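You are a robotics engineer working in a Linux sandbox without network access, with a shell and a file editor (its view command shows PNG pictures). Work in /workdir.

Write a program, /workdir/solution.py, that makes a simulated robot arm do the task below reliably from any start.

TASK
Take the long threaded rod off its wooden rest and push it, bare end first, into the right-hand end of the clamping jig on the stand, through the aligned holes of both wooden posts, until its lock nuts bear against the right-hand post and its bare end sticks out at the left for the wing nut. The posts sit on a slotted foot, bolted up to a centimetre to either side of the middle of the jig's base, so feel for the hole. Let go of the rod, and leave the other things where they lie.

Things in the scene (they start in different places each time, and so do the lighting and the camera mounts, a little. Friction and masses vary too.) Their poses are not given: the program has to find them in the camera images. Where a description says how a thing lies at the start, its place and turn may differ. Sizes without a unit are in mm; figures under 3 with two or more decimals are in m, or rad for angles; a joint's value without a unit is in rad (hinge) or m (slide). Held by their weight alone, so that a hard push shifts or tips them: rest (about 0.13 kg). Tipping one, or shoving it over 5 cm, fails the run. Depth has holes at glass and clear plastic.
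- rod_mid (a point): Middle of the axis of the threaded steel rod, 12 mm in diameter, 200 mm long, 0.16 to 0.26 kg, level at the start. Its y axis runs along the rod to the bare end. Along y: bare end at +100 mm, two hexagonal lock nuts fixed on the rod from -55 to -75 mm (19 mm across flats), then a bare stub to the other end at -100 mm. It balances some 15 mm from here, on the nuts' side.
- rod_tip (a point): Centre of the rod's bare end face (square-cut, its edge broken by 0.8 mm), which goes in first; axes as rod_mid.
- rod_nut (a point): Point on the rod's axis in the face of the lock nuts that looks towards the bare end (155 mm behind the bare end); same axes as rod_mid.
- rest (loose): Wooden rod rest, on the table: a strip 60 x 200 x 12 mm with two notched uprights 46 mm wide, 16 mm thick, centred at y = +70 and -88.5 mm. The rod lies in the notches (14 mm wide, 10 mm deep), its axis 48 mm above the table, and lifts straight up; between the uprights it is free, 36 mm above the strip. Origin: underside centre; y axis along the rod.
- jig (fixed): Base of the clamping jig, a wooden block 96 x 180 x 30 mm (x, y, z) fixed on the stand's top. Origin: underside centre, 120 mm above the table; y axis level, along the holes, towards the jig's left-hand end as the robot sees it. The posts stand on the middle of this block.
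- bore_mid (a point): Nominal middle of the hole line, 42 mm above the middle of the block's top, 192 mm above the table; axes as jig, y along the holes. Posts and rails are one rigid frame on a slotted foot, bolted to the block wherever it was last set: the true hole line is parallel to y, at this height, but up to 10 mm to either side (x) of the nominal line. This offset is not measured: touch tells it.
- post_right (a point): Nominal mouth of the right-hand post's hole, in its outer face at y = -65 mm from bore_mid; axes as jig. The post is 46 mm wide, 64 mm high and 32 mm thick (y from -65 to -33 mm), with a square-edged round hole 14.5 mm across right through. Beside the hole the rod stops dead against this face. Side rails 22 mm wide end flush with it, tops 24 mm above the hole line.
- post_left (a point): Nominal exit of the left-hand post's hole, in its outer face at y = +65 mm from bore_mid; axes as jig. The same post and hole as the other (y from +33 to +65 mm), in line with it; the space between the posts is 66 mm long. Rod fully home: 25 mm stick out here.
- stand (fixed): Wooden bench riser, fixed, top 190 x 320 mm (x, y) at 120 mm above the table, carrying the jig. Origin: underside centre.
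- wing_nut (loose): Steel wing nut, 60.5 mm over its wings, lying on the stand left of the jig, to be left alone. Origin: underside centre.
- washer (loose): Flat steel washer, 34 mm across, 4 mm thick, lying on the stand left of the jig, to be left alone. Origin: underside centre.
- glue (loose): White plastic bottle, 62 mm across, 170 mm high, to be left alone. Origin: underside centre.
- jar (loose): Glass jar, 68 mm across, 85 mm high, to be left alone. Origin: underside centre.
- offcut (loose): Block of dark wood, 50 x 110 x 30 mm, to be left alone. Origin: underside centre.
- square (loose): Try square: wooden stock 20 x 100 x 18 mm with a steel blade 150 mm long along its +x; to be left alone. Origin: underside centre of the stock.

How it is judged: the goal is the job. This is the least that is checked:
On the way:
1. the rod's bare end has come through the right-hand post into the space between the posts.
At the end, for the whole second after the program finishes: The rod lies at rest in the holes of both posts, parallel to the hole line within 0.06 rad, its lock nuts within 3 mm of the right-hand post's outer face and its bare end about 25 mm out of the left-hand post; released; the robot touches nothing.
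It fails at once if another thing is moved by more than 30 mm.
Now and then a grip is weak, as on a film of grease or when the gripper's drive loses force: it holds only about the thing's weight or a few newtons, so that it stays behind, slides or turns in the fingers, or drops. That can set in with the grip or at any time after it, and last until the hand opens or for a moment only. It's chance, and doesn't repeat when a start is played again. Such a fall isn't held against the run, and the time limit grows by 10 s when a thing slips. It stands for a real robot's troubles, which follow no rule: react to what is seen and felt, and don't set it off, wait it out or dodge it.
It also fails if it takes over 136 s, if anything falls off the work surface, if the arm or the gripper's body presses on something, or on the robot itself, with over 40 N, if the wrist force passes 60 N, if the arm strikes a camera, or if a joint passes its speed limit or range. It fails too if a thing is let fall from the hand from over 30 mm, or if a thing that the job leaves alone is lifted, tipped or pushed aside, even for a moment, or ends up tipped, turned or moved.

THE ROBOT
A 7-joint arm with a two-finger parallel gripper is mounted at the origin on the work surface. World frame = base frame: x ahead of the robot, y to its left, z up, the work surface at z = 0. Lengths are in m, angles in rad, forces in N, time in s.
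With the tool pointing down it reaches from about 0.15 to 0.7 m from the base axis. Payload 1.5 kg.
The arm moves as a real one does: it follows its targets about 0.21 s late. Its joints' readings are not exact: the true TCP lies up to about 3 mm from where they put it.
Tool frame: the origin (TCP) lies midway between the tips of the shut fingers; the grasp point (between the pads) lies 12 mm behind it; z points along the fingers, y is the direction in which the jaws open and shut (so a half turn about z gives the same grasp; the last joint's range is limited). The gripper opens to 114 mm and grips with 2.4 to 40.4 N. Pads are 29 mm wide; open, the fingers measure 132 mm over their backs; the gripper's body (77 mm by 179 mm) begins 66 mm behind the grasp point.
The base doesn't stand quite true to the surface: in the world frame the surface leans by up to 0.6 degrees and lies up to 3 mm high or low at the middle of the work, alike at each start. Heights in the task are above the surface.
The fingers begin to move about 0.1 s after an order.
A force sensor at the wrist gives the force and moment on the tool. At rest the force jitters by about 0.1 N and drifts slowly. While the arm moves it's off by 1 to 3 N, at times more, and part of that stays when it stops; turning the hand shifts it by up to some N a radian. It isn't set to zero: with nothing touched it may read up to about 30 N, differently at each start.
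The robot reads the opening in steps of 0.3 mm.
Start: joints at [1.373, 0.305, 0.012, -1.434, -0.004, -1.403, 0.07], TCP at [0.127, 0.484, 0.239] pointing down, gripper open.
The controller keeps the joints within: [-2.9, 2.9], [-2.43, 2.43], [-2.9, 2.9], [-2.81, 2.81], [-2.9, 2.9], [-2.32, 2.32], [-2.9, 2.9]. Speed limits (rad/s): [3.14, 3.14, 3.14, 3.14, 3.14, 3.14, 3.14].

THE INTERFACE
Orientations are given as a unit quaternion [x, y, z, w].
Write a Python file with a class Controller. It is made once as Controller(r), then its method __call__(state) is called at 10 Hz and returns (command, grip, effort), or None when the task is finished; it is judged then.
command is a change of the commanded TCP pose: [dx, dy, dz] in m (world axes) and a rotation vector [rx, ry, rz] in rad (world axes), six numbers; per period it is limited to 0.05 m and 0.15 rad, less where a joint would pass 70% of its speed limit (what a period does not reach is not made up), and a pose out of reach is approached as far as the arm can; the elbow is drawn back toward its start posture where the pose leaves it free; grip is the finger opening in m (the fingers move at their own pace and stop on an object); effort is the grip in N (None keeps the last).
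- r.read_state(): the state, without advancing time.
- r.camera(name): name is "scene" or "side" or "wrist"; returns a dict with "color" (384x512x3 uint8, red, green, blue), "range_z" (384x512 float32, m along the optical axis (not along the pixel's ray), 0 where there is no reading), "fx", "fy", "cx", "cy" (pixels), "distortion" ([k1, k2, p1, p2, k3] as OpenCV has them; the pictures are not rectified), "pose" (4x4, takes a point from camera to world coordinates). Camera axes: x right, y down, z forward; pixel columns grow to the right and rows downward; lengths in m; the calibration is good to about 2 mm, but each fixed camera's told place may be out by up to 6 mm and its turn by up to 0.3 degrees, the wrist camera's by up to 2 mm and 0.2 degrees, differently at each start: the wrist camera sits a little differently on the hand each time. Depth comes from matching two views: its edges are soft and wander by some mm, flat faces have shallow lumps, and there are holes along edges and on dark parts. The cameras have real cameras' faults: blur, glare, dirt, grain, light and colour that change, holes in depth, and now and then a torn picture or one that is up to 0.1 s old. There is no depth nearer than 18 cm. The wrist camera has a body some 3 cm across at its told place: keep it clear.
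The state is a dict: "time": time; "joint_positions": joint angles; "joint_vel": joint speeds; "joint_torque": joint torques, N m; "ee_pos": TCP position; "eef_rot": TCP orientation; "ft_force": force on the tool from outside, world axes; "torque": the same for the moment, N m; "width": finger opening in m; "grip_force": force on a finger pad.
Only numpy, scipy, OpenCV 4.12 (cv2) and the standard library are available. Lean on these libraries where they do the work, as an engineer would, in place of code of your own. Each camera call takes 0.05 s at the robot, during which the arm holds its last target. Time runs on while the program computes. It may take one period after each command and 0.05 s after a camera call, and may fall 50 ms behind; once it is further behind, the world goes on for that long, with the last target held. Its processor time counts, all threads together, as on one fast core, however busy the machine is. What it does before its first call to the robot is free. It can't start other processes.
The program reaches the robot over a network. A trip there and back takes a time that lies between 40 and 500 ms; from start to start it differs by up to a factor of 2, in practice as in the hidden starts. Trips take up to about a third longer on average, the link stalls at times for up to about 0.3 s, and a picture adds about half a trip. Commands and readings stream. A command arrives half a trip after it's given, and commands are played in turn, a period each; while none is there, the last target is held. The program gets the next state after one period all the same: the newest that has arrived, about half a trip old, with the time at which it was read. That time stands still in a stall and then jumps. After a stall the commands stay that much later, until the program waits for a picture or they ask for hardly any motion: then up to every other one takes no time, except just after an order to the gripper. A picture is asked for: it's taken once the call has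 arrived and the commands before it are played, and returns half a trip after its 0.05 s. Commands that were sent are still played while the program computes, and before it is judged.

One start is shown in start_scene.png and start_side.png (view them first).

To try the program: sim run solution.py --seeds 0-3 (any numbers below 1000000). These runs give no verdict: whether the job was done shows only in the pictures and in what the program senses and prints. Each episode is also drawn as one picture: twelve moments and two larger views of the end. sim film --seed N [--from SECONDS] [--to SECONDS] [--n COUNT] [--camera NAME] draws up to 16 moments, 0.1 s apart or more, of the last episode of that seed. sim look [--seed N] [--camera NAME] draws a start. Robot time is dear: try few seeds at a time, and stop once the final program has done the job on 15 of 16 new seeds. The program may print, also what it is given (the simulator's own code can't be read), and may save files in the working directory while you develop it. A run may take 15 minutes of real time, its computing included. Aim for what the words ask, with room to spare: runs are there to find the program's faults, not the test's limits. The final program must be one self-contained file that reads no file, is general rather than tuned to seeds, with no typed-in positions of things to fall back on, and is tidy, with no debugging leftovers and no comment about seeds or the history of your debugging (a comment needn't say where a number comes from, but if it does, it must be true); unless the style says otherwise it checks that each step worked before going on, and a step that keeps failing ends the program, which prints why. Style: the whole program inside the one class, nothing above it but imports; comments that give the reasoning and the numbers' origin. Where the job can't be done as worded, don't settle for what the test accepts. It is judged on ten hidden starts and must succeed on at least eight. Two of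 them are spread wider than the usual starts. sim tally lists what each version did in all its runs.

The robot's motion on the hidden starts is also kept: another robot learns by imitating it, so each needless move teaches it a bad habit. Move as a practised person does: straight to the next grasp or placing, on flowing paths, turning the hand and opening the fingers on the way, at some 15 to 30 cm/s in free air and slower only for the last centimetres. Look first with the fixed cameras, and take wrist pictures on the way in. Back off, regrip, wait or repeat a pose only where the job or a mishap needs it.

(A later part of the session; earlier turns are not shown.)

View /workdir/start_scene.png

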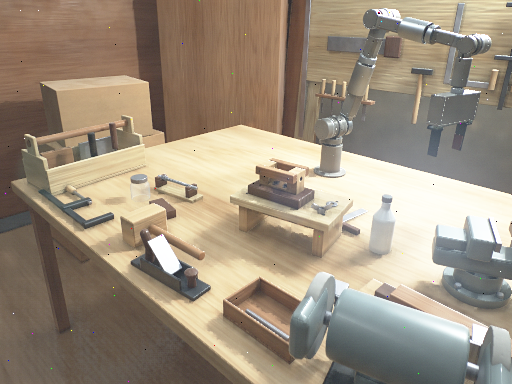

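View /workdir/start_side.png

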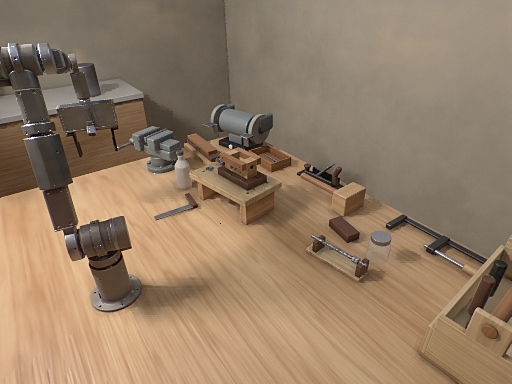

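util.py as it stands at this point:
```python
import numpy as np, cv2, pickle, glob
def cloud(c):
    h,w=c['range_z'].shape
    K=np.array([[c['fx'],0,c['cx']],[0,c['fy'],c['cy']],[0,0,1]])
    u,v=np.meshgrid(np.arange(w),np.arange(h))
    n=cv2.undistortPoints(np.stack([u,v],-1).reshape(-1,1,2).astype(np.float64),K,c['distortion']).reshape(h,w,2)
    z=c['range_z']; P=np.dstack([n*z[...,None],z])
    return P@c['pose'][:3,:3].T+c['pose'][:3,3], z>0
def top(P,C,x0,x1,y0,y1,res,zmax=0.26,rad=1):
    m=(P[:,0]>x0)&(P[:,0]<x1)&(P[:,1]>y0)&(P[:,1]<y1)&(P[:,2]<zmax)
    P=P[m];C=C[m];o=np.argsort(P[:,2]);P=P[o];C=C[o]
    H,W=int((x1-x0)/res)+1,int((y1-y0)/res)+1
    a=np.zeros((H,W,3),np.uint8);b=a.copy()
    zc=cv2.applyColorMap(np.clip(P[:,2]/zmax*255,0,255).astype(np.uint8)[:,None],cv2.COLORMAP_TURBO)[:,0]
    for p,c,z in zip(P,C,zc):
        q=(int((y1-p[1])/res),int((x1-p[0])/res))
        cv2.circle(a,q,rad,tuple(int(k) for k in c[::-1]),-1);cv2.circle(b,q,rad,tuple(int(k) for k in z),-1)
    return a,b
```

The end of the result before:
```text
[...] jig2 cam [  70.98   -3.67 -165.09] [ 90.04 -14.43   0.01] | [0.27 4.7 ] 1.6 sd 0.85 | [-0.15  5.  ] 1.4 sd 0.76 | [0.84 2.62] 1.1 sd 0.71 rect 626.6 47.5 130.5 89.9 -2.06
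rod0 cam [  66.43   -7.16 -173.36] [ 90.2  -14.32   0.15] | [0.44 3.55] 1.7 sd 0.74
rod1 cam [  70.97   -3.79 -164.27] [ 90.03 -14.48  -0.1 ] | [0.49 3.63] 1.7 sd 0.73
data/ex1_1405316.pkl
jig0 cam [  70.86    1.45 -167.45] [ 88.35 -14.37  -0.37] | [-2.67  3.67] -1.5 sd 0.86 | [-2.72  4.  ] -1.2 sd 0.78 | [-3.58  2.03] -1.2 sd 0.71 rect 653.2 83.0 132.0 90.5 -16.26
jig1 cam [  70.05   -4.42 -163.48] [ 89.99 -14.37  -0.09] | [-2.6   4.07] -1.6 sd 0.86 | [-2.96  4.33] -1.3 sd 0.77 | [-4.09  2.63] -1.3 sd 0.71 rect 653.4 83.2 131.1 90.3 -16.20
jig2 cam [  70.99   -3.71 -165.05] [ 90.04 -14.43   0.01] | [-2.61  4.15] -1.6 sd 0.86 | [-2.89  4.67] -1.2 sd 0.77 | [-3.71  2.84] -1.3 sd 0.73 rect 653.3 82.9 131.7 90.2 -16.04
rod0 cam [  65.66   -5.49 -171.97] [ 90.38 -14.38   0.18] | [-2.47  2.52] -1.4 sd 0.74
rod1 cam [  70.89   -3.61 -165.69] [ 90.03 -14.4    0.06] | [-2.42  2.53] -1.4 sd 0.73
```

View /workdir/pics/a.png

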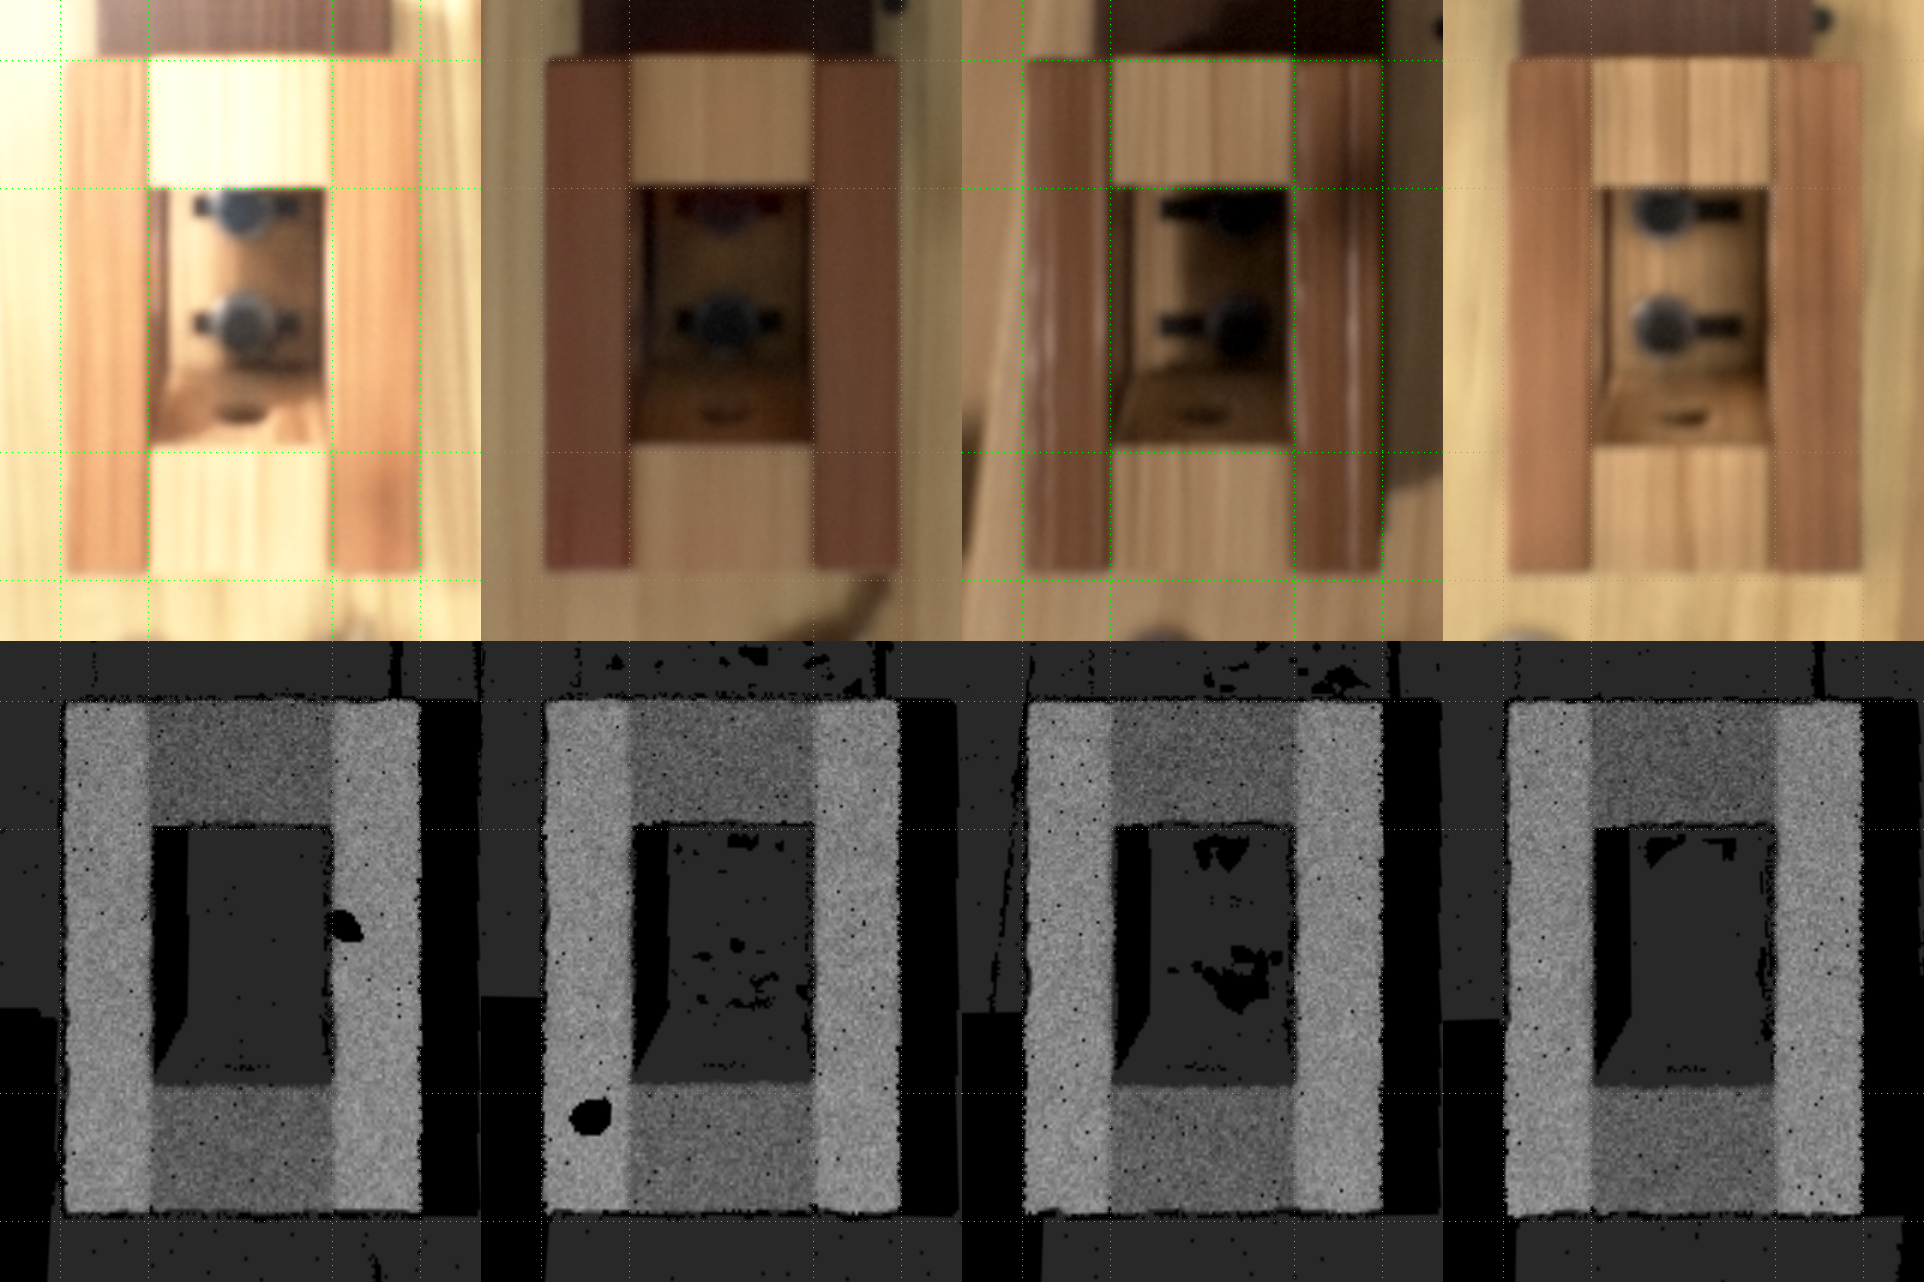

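```bash
cd /workdir; cat > v.py <<'E'
from util import *
ims=[]
for f in sorted(glob.glob('data/ex1*')):
    log,pics=pickle.load(open(f,'rb'));D={p[0]:p[1:] for p in pics}
    ims.append(np.vstack([cv2.resize(D['jig1'][0]['color'][190:340,90:440,::-1],None,fx=2,fy=2,interpolation=cv2.INTER_CUBIC),cv2.resize(D['shut'][0]['color'][190:340,90:440,::-1],None,fx=2,fy=2,interpolation=cv2.INTER_CUBIC)]))
cv2.imwrite('pics/a.png',np.vstack([np.hstack(ims[:3]),np.hstack(ims[3:])]))
E
python3 v.py
```

View /workdir/pics/a.png

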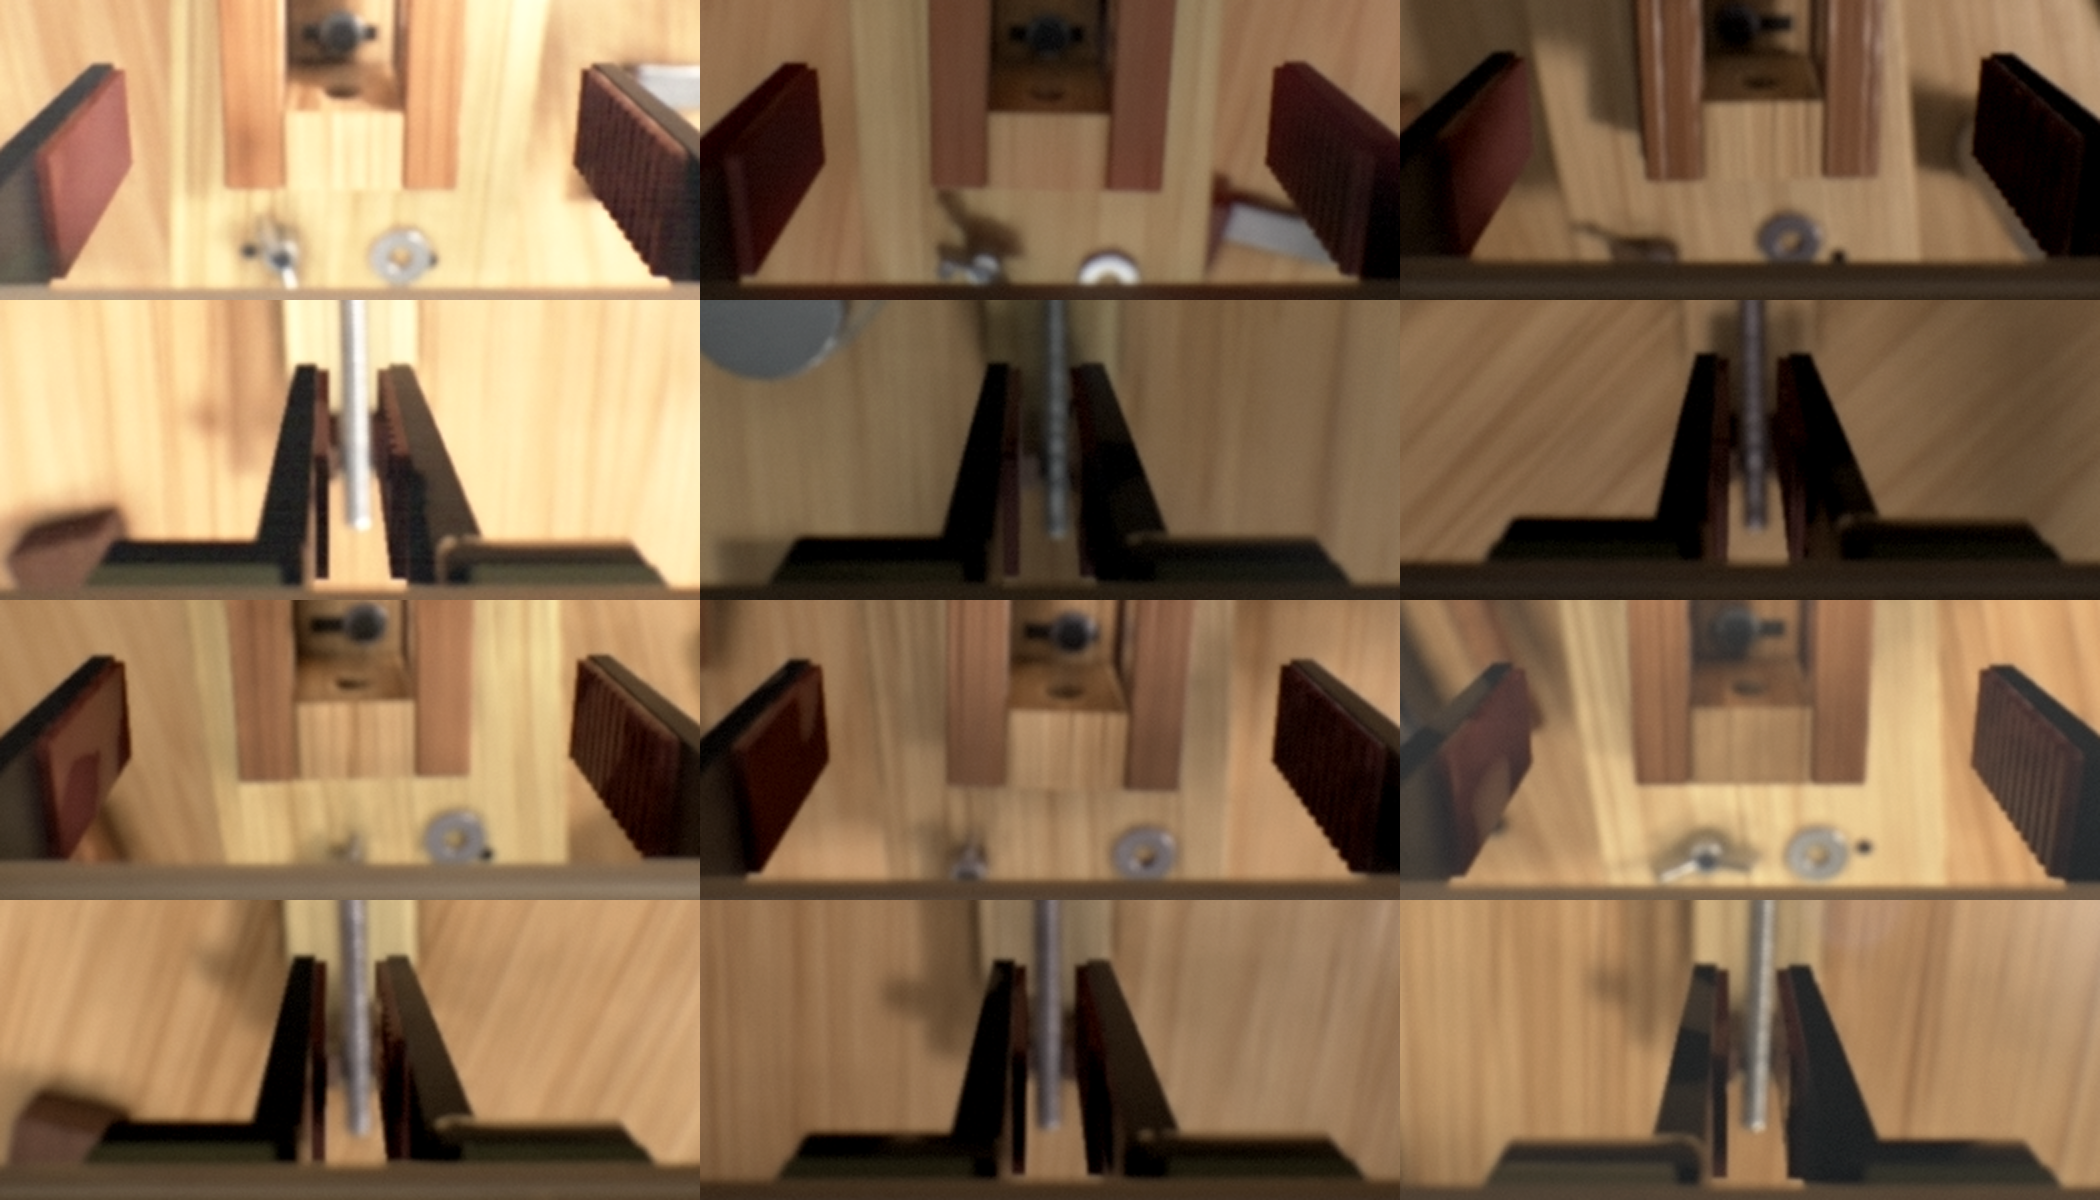

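```bash
cd /workdir; cat > per.py <<'E'
import cv2
import numpy as np
from scipy import ndimage, optimize
from scipy.spatial.transform import Rotation


class Per:
    CAMERA_AT = np.array([0.0710, -0.0037, -0.1651])
    CAMERA_TURN = Rotation.from_euler("zyx", [90.04, -14.43, 0.01], degrees=True).as_matrix()
    RAIL_TOP, HOLE_HEIGHT = 0.216, 0.192
    rays = {}

    @staticmethod
    def lens(pic):
        return np.array([[pic["fx"], 0, pic["cx"]], [0, pic["fy"], pic["cy"]], [0, 0, 1]]), pic["distortion"]

    def cloud(self, pic):
        """World points of all pixels that have depth."""
        z = pic["range_z"]
        if pic["fx"] not in self.rays:
            pixels = np.indices(z.shape)[::-1].reshape(2, -1).T.astype(np.float32)
            flat = cv2.undistortPoints(pixels[:, None].copy(), *self.lens(pic))[:, 0]
            self.rays[pic["fx"]] = np.c_[flat, np.ones(len(flat))]
        seen = z.ravel() > 0
        return (self.rays[pic["fx"]][seen] * z.ravel()[seen, None]) @ pic["pose"][:3, :3].T + pic["pose"][:3, 3]

    def sample(self, pic, image, points, pose=None):
        """Values of an image where the given points appear in it."""
        pose = pic["pose"] if pose is None else pose
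        local = (points.reshape(-1, 3) - pose[:3, 3]) @ pose[:3, :3]
        uv = cv2.projectPoints(local, np.zeros(3), np.zeros(3), *self.lens(pic))[0]
        uv = uv.reshape(*points.shape[:2], 2).astype(np.float32)
        return cv2.remap(image.astype(np.float32), uv, None, cv2.INTER_LINEAR, borderMode=cv2.BORDER_REPLICATE)

    @staticmethod
    def table_plane(points):
        reach = np.hypot(points[:, 0], points[:, 1])
        low = points[(reach > 0.15) & (reach < 0.8) & (points[:, 0] > 0) & (abs(points[:, 2]) < 0.025)][::7]
        if len(low) < 200:
            return None
        design = np.c_[low[:, :2], np.ones(len(low))]
        plane = np.array([0, 0, np.median(low[:, 2])])
        for band in (0.010, 0.005, 0.003, 0.003):
            near = abs(design @ plane - low[:, 2]) < band
            plane = np.linalg.lstsq(design[near], low[near, 2], rcond=None)[0]
        return plane

    @staticmethod
    def height(points, plane):
        return points[..., 2] - points[..., :2] @ plane[:2] - plane[2]

    @staticmethod
    def axes(along, plane):
        up = np.array([-plane[0], -plane[1], 1.0])
        across = np.cross(along, up)
        frame = np.c_[across, along, np.cross(across, along)]
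        return frame / np.linalg.norm(frame, axis=0)

    def level_axes(self, yaw, plane):
        flat = np.array([-np.sin(yaw), np.cos(yaw)])
        return self.axes(np.r_[flat, flat @ plane[:2]], plane)

    @staticmethod
    def height_map(xy, heights, corner, shape, cell):
        index = np.floor((xy - corner) / cell).astype(int)
        inside = np.all((index >= 0) & (index < shape), axis=1)
        grid = np.full(shape, -1.0, np.float32)
        np.maximum.at(grid, tuple(index[inside].T), heights[inside].astype(np.float32))
        return grid

    def survey(self, pics):
        cell, corner, shape = 0.006, np.array([-0.06, -0.9]), (160, 300)
        maps = []
        for pic in pics:
            points = self.cloud(pic)
            heights = self.height(points, self.table_plane(points))
            low = heights < 0.26
            maps.append(self.height_map(points[low, :2], heights[low], corner, shape, cell))
        both, side = np.max(maps, axis=0), maps[-1]
        where = corner + (np.indices(shape).transpose(1, 2, 0) + 0.5) * cell
        reach = np.linalg.norm(where, axis=2)
        gx, gy = np.mgrid[-23:24, -23:24] * cell

        def match(layers):
            best = (-np.inf,)
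            for yaw in np.radians(np.arange(-90, 90, 5)):
                x, y = abs(gx * np.cos(yaw) + gy * np.sin(yaw)), abs(gy * np.cos(yaw) - gx * np.sin(yaw))
                score = 0
                for mask, boxes in layers:
                    kernel = sum(w * np.clip((a - x) / cell + 0.5, 0, 1) * np.clip((b - y) / cell + 0.5, 0, 1) for w, a, b in boxes)
                    score = score + cv2.filter2D(mask.astype(np.float32), -1, kernel.astype(np.float32), borderType=cv2.BORDER_CONSTANT)
                score[(reach < 0.2) | (reach > 0.8)] = -np.inf
                peak = np.unravel_index(score.argmax(), shape)
                if score[peak] > best[0]:
                    best = (score[peak] * cell ** 2, where[peak], yaw) if score[peak] * cell**2 > best[0] else best
            return best
        jig = match([(abs(both - 0.214) < 0.014, [(2, 0.048, 0.068), (-1, 0.09, 0.10)]),
                     (abs(both - 0.120) < 0.010, [(0.3, 0.085, 0.11), (-0.3, 0.05, 0.09)])])
        rod = match([(abs(side - 0.050) < 0.014, [(1, 0.010, 0.10), (-0.7, 0.05, 0.13), (0.7, 0.028, 0.11)]),
                     (side > 0.07, [(-1, 0.04, 0.12)]),
                     (abs(side) < 0.02, [(-1, 0.005, 0.095)])])
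        return jig, rod

    def camera_shift(self, pic, width):
        mount = np.eye(4)
        mount[:3, :3], mount[:3, 3] = self.CAMERA_TURN, self.CAMERA_AT
        offsets = np.arange(-50, 51) * 1e-4
        peaks = []
        for side in (-1, 1):
            x, y = np.meshgrid(np.linspace(-0.010, 0.010, 21), side * width / 2 + offsets)
            strip = self.sample(pic, pic["color"], np.dstack([x, y, np.full_like(x, -0.001)]), mount).mean(axis=(1, 2))
            drop = -side * ndimage.gaussian_filter1d(strip, 4, order=1)
            peaks.append(offsets[drop.argmax()])
        return -np.mean(peaks), peaks[1] - peaks[0]

    def measure_frame(self, pic, guess, yaw, dbg=False):
        points = self.cloud(pic)
        plane = self.table_plane(points)
        heights = self.height(points, plane)
        top = (abs(heights - self.RAIL_TOP + 0.001) < 0.004) & (np.linalg.norm(points[:, :2] - guess, axis=1) < 0.11)
        centre, size, angle = cv2.minAreaRect(points[top, :2].astype(np.float32))
        yaw += (np.radians(angle) - yaw + np.pi / 4) % (np.pi / 2) - np.pi / 4
        frame = self.level_axes(yaw, plane)
        origin = np.r_[centre, np.dot(centre, plane[:2]) + plane[2] + self.RAIL_TOP]
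        local = (points[top] - origin) @ frame
        rails = (abs(abs(local[:, 0]) - 0.034) < 0.007) & (abs(local[:, 1]) < 0.06)
        origin += frame[:, 2] * np.median(local[rails, 2])
        step = 0.0005
        x, y = np.mgrid[-112:113, -152:153] * step
        face = origin + x[..., None] * frame[:, 0] + y[..., None] * frame[:, 1] - 0.001 * frame[:, 2]
        solid = np.zeros(pic["range_z"].shape, np.float32)
        solid[pic["range_z"] > 0] = top
        col=self.sample(pic, pic["color"], face); col=np.sqrt(col)
        layers = [col / col.std(), self.sample(pic, solid, face)[..., None] * 2]
        out=[]
        for image in layers+[np.dstack(layers)]:
            edges = [np.linalg.norm(ndimage.gaussian_filter(image, (1.5, 1.5, 0), order=o), axis=2) for o in ((1, 0, 0), (0, 1, 0))]
            long = np.array([(a, b) for a in (-0.045, -0.023, 0.023, 0.045) for b in np.linspace(-0.062, 0.062, 63)])
            short = np.array([(a, b) for b in (-0.065, 0.065) for a in np.linspace(-0.042, 0.042, 43)])

            def misfit(v):
                turn = Rotation.from_euler("z", v[2] * 0.02).as_matrix()[:2, :2]
                return -sum(ndimage.map_coordinates(e, ((line @ turn.T + v[:2] * 0.001) / step + (112, 152)).T, order=1).sum()
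                            for e, line in zip(edges, (long, short)))
            fit = optimize.minimize(misfit, np.zeros(3), method="Nelder-Mead",
                                    options=dict(initial_simplex=np.r_[np.zeros((1, 3)), np.eye(3) * 0.7], xatol=0.02, fatol=0.01))
            out.append(np.r_[(origin+frame[:,:2]@fit.x[:2]*.001)*1000,np.degrees(yaw+fit.x[2]*.02)])
        return out

    def measure_rod(self, pic, guess):
        points = self.cloud(pic)
        plane = self.table_plane(points)
        heights = self.height(points, plane)
        cell, half = 0.002, 150
        corner = guess - half * cell
        grid = self.height_map(points[:, :2], heights, corner, (2 * half, 2 * half), cell)
        grid = np.maximum(cv2.morphologyEx(grid, cv2.MORPH_CLOSE, np.ones((2, 2))), 0)
        ridge = cv2.morphologyEx(grid, cv2.MORPH_TOPHAT, cv2.getStructuringElement(cv2.MORPH_ELLIPSE, (15, 15))) > 0.007
        lines = cv2.HoughLinesP(ridge.astype(np.uint8), 1, np.pi / 180, 40, minLineLength=45, maxLineGap=6)
        if lines is None:
            return None
        lines = lines.reshape(-1, 2, 2)[:, :, ::-1]
        for line in sorted(lines, key=lambda l: -np.linalg.norm(l[1] - l[0]))[:12]:
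            share = np.linspace(0, 1, 30)
            cells = np.round(line[0] + share[:, None] * (line[1] - line[0])).astype(int)
            tops = ndimage.maximum_filter(grid, 3)[tuple(cells.T)]
            slope, base = stats.theilslopes(tops, share)[:2]
            xy = corner + (line + 0.5) * cell
            ends = np.c_[xy, xy @ plane[:2] + plane[2] + base + np.array([0, slope]) - 0.006]
            rod = self.fit_rod(points, plane, ends.mean(axis=0), ends[1] - ends[0])
            if rod is not None:
                return rod

    def fit_rod(self, points, plane, middle, along):
        points = points[np.linalg.norm(points - middle, axis=1) < 0.2]
        step = 0.002
        for _ in range(3):
            frame = self.axes(along, plane)
            local = (points - middle) @ frame
            local = local[(abs(local[:, 0]) < 0.014) & (local[:, 2] > 0) & (local[:, 2] < 0.015)]
            slot = np.round(local[:, 1] / step).astype(int)
            rows = []
            for k in np.unique(slot):
                x, _, z = local[slot == k].T
                core = abs(x) < 0.005
                if core.sum() >= 2:
                    crest = abs(x - x.mean()) < 0.003
                    rows.append((k * step, x.mean(), np.ptp(x), z[crest].mean() if crest.any() else z.mean()))
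            if len(rows) < 50:
                return None
            rows = np.array(rows)
            rows = max(np.split(rows, np.flatnonzero(np.diff(rows[:, 0]) > 0.02) + 1), key=len)
            y, x, width, z = rows.T
            bare = width < 0.015
            if bare.sum() < 35:
                return None
            (dx, x0), (dz, z0) = (stats.siegelslopes(v[bare], y[bare]) for v in (x, z))
            mid = (y[0] + y[-1]) / 2
            middle = middle + frame @ (x0 + dx * mid, mid, z0 + dz * mid - 0.006)
            along = frame @ (dx, 1, dz)
        rise = z - z0 - dz * y
        bulge = [np.median(rise[abs(y - mid - s * 0.065) < 0.008]) for s in (-1, 1)]
        nuts = y[(rise > 0.0017) & (abs(abs(y - mid) - 0.065) < 0.016)]
        if bulge[1] > bulge[0]:
            along = -along
        return middle, self.axes(along, plane), np.ptp(y) + step, bulge, self.height(middle, plane), (nuts.mean() - mid), along[2]-along[:2]@plane[:2]
from scipy import stats
E
cat > v.py <<'E'
from util import *
from per import *
import time
np.set_printoptions(precision=2,suppress=True,linewidth=200)
p=Per()
for f in sorted(glob.glob('data/ex1*')):
    log,pics=pickle.load(open(f,'rb'));D={p[0]:p[1:] for p in pics};t=time.process_time()
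    j,r=p.survey([D['scene'][0],D['side'][0]]);print(f,j,r,time.process_time()-t)
    for k in('jig0','jig1','jig2'):
        t=time.process_time();print(k,*p.measure_frame(D[k][0],j[1],j[2]),np.array(p.camera_shift(D[k][0],D[k][1]['width']))*1000,'%.2f'%(time.process_time()-t))
    for k in('rod0','rod1'):
        t=time.process_time();m=p.measure_rod(D[k][0],r[1]);print(k,m[0]*1000,'%.2f'%np.degrees(np.arctan2(m[1][1,0],m[1][0,0])),np.r_[m[2],m[3],m[4],m[5],m[6]]*1000,np.array(p.camera_shift(D[k][0],D[k][1]['width']))*1000,'%.2f'%(time.process_time()-t))
E
OMP_NUM_THREADS=1 python3 v.py
```

```text
data/ex1_1386055.pkl (np.float32(0.014062542), array([0.5, 0.1]), np.float64(-0.17453292519943295)) (np.float32(0.003227), array([ 0.54, -0.34]), np.float64(0.0)) 0.9648659980000001
jig0 [506.9  102.31 217.7   -8.31] [507.18 103.68 217.71  -8.83] [506.84 101.98 217.7   -8.46] [-1.25  1.1 ] 0.20
jig1 [505.37 102.65 217.65  -9.66] [507.26 103.6  217.65  -8.49] [506.96 101.63 217.64  -8.5 ] [-1.25  1.1 ] 0.16
jig2 [505.32 102.55 217.63  -9.62] [507.26 103.25 217.63  -8.48] [506.8  101.83 217.63  -8.7 ] [-1.25  1.1 ] 0.16
rod0 [ 542.43 -350.01   47.12] 1.45 [202.     3.95  -0.19  47.21 -65.    -0.8 ] [-1.15  1.5 ] 0.08
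rod1 [ 542.43 -349.92   47.02] 1.62 [202.     4.07  -0.1   47.17 -65.    -0.82] [-1.2  1.6] 0.08
data/ex1_1388721.pkl (np.float32(0.014515625), array([0.51, 0.07]), np.float64(0.17453292519943295)) (np.float32(0.0031076), array([ 0.57, -0.38]), np.float64(0.0)) 0.8454000289999999
jig0 [508.75  73.03 217.41  10.48] [508.98  74.57 217.41  10.48] [509.23  73.09 217.41  10.48] [0.65 0.9 ] 0.16
jig1 [508.86  72.87 217.33  10.46] [508.97  74.11 217.33  10.79] [508.86  72.87 217.33  10.46] [0.7 0.8] 0.16
jig2 [508.7   72.88 217.37  10.5 ] [509.01  73.96 217.38  10.5 ] [509.19  72.97 217.37  10.5 ] [0.7 0.8] 0.16
rod0 [ 576.02 -370.97   46.61] 0.56 [202.     4.13   0.12  46.97 -65.    -1.58] [0.65 1.1 ] 0.08
rod1 [ 575.89 -371.04   46.54] 0.61 [202.     4.26   0.15  46.97 -66.    -0.53] [0.7 1. ] 0.08
data/ex1_1392340.pkl (np.float32(0.012974863), array([0.55, 0.27]), np.float64(-0.17453292519943295)) (np.float32(0.0028564634), array([ 0.55, -0.32]), np.float64(0.7853981633974483)) 0.9034846290000003
jig0 [547.9  265.11 216.06 -12.23] [549.88 266.   216.06 -11.22] [549.59 264.53 216.05 -11.22] [-2.5 -2.4] 0.17
jig1 [548.07 265.23 216.05 -12.24] [549.83 266.13 216.05 -11.5 ] [549.45 264.27 216.04 -11.5 ] [-2.85 -3.1 ] 0.15
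jig2 [548.03 265.13 216.02 -12.32] [549.92 266.23 216.02 -11.28] [549.53 264.27 216.01 -11.28] [-2.85 -3.1 ] 0.15
rod0 [ 559.04 -320.53   45.79] 45.13 [202.     3.92  -0.1   47.36 -65.     0.35] [-1.1  0.4] 0.08
rod1 [ 558.68 -320.31   45.7 ] 44.91 [206.     3.96   0.27  47.3  -65.    -1.  ] [-1.15  0.3 ] 0.07
data/ex1_1402115.pkl (np.float32(0.013512984), array([0.57, 0.24]), np.float64(-0.2617993877991494)) (np.float32(0.0028500138), array([ 0.58, -0.34]), np.float64(0.3490658503988659)) 0.8699062890000002
jig0 [577.9  239.43 215.42 -14.52] [577.77 240.99 215.43 -14.54] [577.39 239.53 215.42 -14.55] [-0.65 -0.3 ] 0.18
jig1 [577.85 239.48 215.36 -14.55] [577.65 240.54 215.37 -14.51] [577.28 239.12 215.36 -14.5 ] [-0.65 -0.3 ] 0.15
jig2 [577.86 239.67 215.41 -14.59] [577.91 240.66 215.42 -14.28] [577.52 239.18 215.41 -14.34] [-0.65 -0.3 ] 0.15
rod0 [ 576.87 -342.23   45.13] 21.79 [202.     4.11  -0.14  47.18 -65.     1.1 ] [-0.65 -0.3 ] 0.08
rod1 [ 576.13 -341.11   45.13] 21.84 [202.     3.94   0.2   47.22 -67.    -1.23] [-0.7 -0.2] 0.08
data/ex1_1404544.pkl (np.float32(0.013672492), array([0.63, 0.05]), np.float64(-0.08726646259971647)) (np.float32(0.002932043), array([ 0.42, -0.24]), np.float64(0.08726646259971647)) 0.7321335150000001
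jig0 [625.17  46.86 217.34  -0.72] [627.16  48.18 217.35  -2.27] [626.93  46.34 217.34  -2.07] [-0.75  1.5 ] 0.15
jig1 [626.63  46.91 217.28  -1.94] [626.91  47.96 217.28  -2.18] [626.86  46.47 217.28  -2.19] [-0.75  1.3 ] 0.13
jig2 [626.59  46.8  217.29  -2.07] [627.12  48.   217.29  -2.06] [626.8   46.33 217.29  -2.31] [-0.75  1.3 ] 0.13
rod0 [ 419.45 -239.97   48.95] 4.32 [202.     3.77  -0.04  47.27 -66.    -0.89] [-0.75  1.5 ] 0.07
rod1 [ 419.38 -240.07   48.91] 4.34 [202.     3.93   0.05  47.26 -67.    -1.03] [-0.8  1.4] 0.09
data/ex1_1405316.pkl (np.float32(0.014181722), array([0.65, 0.08]), np.float64(-0.2617993877991494)) (np.float32(0.0031118002), array([ 0.48, -0.3 ]), np.float64(0.0)) 0.9237579799999995
jig0 [652.35  81.68 214.96 -16.24] [653.42  81.9  214.96 -16.25] [653.12  81.47 214.96 -15.9 ] [-1.1  0.4] 0.17
jig1 [652.71  81.38 214.91 -16.22] [653.47  82.19 214.91 -16.21] [653.19  81.24 214.91 -16.21] [-1.1  0.4] 0.17
jig2 [652.7   81.55 214.93 -16.34] [653.53  81.81 214.92 -16.04] [653.4   81.39 214.92 -16.03] [-1.15  0.3 ] 0.17
rod0 [ 473.17 -304.04   45.74] 1.87 [202.     4.49   0.13  47.11 -66.     0.51] [-1.   0.6] 0.07
rod1 [ 473.06 -303.56   45.85] 1.96 [202.     4.26   0.15  47.21 -67.    -0.07] [-1.05  0.5 ] 0.09
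```

```bash
cd /workdir; python3 - <<'E'
s=open('per.py').read()
a=s.index("        step = 0.0005\n        x, y = np.mgrid[-112");b=s.index("    def measure_rod")
s=s[:a]+'''        solid = np.zeros(pic["range_z"].shape, np.float32)
        solid[pic["range_z"] > 0] = top
        out=[]
        def strip(image, x, y):
            x, y = np.meshgrid(x, y, indexing="ij")
            return self.sample(pic, image, origin + x[..., None] * frame[:, 0] + y[..., None] * frame[:, 1] - 0.001 * frame[:, 2])
        offs = np.arange(-50, 51) * 1e-4
        ys=np.linspace(-0.06,0.06,61)
        cs=[]
        for e in (0.045,0.023):
            yy=ys if e>0.03 else ys[abs(ys)<0.03]
            l=strip(solid,-e+offs,yy).sum(0)*1e-4;r=strip(solid,e+offs,yy).sum(0)*1e-4
            cs.append((yy,(r-l)/2*(1 if e>0.03 else -1)))
        k,b=np.polyfit(*cs[0],1)
        out.append(np.r_[(origin+frame[:,0]*b)*1000,np.degrees(yaw-k)])
        logc=np.log(pic["color"]+8.)
        for e in (0.023,0.0445):
          cen=[];dd=[]
          for end in (-1,1):
            pk=[]
            for side in (-1,1):
                prof=strip(logc,side*e+offs,end*np.linspace(0.037,0.061,25)).mean(1)
                g=np.linalg.norm(ndimage.gaussian_filter1d(prof,5,axis=0,order=1),axis=1)[15:-15]
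                pk.append(offs[15:-15][g.argmax()])
            cen.append(np.mean(pk));dd+=pk
          out.append(np.r_[(origin+frame[:,0]*np.mean(cen))[:2]*1000,np.degrees(yaw-(cen[1]-cen[0])/0.098),np.array(dd)*1000])
        return out

'''+s[b:]
s=s.replace('''mount).mean(axis=(1, 2))
''','''mount).mean(axis=(1, 2))
            strip=np.log(strip+8)
''')
open('per.py','w').write(s)
E
OMP_NUM_THREADS=1 python3 v.py
```

```text
data/ex1_1386055.pkl (np.float32(0.014062542), array([0.5, 0.1]), np.float64(-0.17453292519943295)) (np.float32(0.003227), array([ 0.54, -0.34]), np.float64(0.0)) 0.942644118
jig0 [507.43 103.64 217.71  -8.8 ] [506.21 103.83  -8.33   0.    -1.1   -0.6   -2.2 ] [507.57 103.62  -8.25   0.7    1.1    0.    -0.2 ] [-1.35  1.3 ] 0.09
jig1 [507.33 103.59 217.65  -8.57] [506.3  103.74  -8.52   0.    -1.     0.4   -1.3 ] [507.53 103.56  -8.58   0.5    0.9    1.     0.7 ] [-1.35  1.5 ] 0.05
jig2 [507.41 103.74 217.64  -8.68] [506.33 103.91  -8.51  -0.1   -1.1   -0.2   -1.7 ] [507.56 103.72  -8.57   0.4    0.8    0.6    0.1 ] [-1.3  1.4] 0.06
rod0 [ 542.43 -350.01   47.12] 1.45 [202.     3.95  -0.19  47.21 -65.    -0.8 ] [-1.25  2.1 ] 0.08
rod1 [ 542.43 -349.92   47.02] 1.62 [202.     4.07  -0.1   47.17 -65.    -0.82] [-1.2  2.2] 0.09
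data/ex1_1388721.pkl (np.float32(0.014515625), array([0.51, 0.07]), np.float64(0.17453292519943295)) (np.float32(0.0031076), array([ 0.57, -0.38]), np.float64(0.0)) 0.8810241910000003
jig0 [508.91  74.56 217.41  10.35] [508.73  74.53  10.65   0.7    0.1    0.6   -0.4 ] [508.76  74.54  10.51   0.4    0.2    0.2    0.3 ] [0.7 1.4] 0.06
jig1 [508.76  74.37 217.34  10.66] [508.76  74.37  10.49   0.5   -0.1    0.6   -0.3 ] [508.81  74.38  10.55   0.3    0.3    0.3    0.  ] [0.65 1.3 ] 0.05
jig2 [508.71  74.41 217.38  10.63] [508.74  74.42  10.53   0.6    0.1    0.7   -0.1 ] [508.74  74.42  10.59   0.4    0.4    0.4    0.1 ] [0.65 1.3 ] 0.06
rod0 [ 576.02 -370.97   46.61] 0.56 [202.     4.13   0.12  46.97 -65.    -1.58] [0.55 1.7 ] 0.08
rod1 [ 575.89 -371.04   46.54] 0.61 [202.     4.26   0.15  46.97 -66.    -0.53] [0.6 1.6] 0.08
data/ex1_1392340.pkl (np.float32(0.012974863), array([0.55, 0.27]), np.float64(-0.17453292519943295)) (np.float32(0.0028564634), array([ 0.55, -0.32]), np.float64(0.7853981633974483)) 0.7287963499999996
jig0 [550.   266.49 216.06 -11.34] [548.93 266.7  -11.13   0.2   -1.2    0.3   -1.6 ] [550.23 266.44 -11.1    0.3    1.4    0.6    0.7 ] [-2.5 -1.6] 0.05
jig1 [549.78 266.14 216.05 -11.27] [548.88 266.33 -11.3    0.4   -1.     0.3   -1.6 ] [550.47 266.   -11.03   0.6    2.5    0.3    1.2 ] [-3.  -2.8] 0.04
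jig2 [549.78 266.26 216.02 -11.2 ] [548.87 266.44 -11.31   0.1   -1.3    0.4   -1.5 ] [550.41 266.13 -11.05   0.3    2.1    0.5    1.1 ] [-3.  -2.8] 0.05
rod0 [ 559.04 -320.53   45.79] 45.13 [202.     3.92  -0.1   47.36 -65.     0.35] [-1.15  1.1 ] 0.07
rod1 [ 558.68 -320.31   45.7 ] 44.91 [206.     3.96   0.27  47.3  -65.    -1.  ] [-1.2  1.2] 0.07
data/ex1_1402115.pkl (np.float32(0.013512984), array([0.57, 0.24]), np.float64(-0.2617993877991494)) (np.float32(0.0028500138), array([ 0.58, -0.34]), np.float64(0.3490658503988659)) 0.8446701509999999
jig0 [578.09 240.91 215.43 -14.54] [576.92 241.21 -14.28   0.1   -1.4    0.    -2.2 ] [578.25 240.86 -14.31   0.5    0.9    0.3    0.3 ] [-0.7  0.2] 0.07
jig1 [577.89 240.48 215.37 -14.33] [576.83 240.76 -14.51   0.1   -1.8    0.3   -2.  ] [578.18 240.41 -14.51   0.4    0.7    0.8    0.3 ] [-0.7  0.2] 0.05
jig2 [577.97 240.68 215.42 -14.33] [576.88 240.96 -14.55   0.1   -1.6    0.3   -2.  ] [578.18 240.62 -14.49   0.6    0.7    0.7    0.2 ] [-0.7  0.2] 0.05
rod0 [ 576.87 -342.23   45.13] 21.79 [202.     4.11  -0.14  47.18 -65.     1.1 ] [-0.75  0.3 ] 0.08
rod1 [ 576.13 -341.11   45.13] 21.84 [202.     3.94   0.2   47.22 -67.    -1.23] [-0.75  0.3 ] 0.09
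data/ex1_1404544.pkl (np.float32(0.013672492), array([0.63, 0.05]), np.float64(-0.08726646259971647)) (np.float32(0.002932043), array([ 0.42, -0.24]), np.float64(0.08726646259971647)) 0.8887376219999998
jig0 [627.07  47.68 217.35  -2.29] [625.74  47.73  -2.34   0.    -1.9   -0.2   -1.5 ] [627.26  47.67  -2.02   0.8    0.9    0.7    0.1 ] [-0.85  2.1 ] 0.05
jig1 [626.81  47.97 217.28  -2.  ] [625.81  48.    -2.54   0.    -1.8    0.4   -1.  ] [627.44  47.94  -1.98   1.4    1.     1.     0.7 ] [-0.8  2. ] 0.05
jig2 [626.94  47.51 217.29  -2.  ] [625.78  47.55  -2.56  -0.3   -2.2    0.3   -1.1 ] [627.28  47.5   -2.03   0.6    0.8    0.6    0.7 ] [-0.8  2. ] 0.05
rod0 [ 419.45 -239.97   48.95] 4.32 [202.     3.77  -0.04  47.27 -66.    -0.89] [-0.9  2.2] 0.08
rod1 [ 419.38 -240.07   48.91] 4.34 [202.     3.93   0.05  47.26 -67.    -1.03] [-1.   2.2] 0.08
data/ex1_1405316.pkl (np.float32(0.014181722), array([0.65, 0.08]), np.float64(-0.2617993877991494)) (np.float32(0.0031118002), array([ 0.48, -0.3 ]), np.float64(0.0)) 0.8315843190000001
jig0 [653.67  82.87 214.96 -16.1 ] [652.63  83.18 -16.     0.6   -1.4   -0.2   -1.5 ] [653.73  82.85 -15.65   1.3    0.8    0.3   -0.3 ] [-1.15  0.7 ] 0.05
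jig1 [653.66  83.18 214.92 -15.93] [652.86  83.41 -16.24   0.5   -1.4    0.2   -1.  ] [653.89  83.11 -15.92   0.9    0.9    0.7    0.1 ] [-1.1  0.6] 0.05
jig2 [653.58  82.89 214.93 -15.93] [652.79  83.12 -16.25   0.2   -1.7    0.3   -1.1 ] [653.99  82.78 -15.78   1.2    0.6    0.7    0.2 ] [-1.15  0.5 ] 0.05
rod0 [ 473.17 -304.04   45.74] 1.87 [202.     4.49   0.13  47.11 -66.     0.51] [-1.05  0.9 ] 0.08
rod1 [ 473.06 -303.56   45.85] 1.96 [202.     4.26   0.15  47.21 -67.    -0.07] [-1.05  0.9 ] 0.07
```

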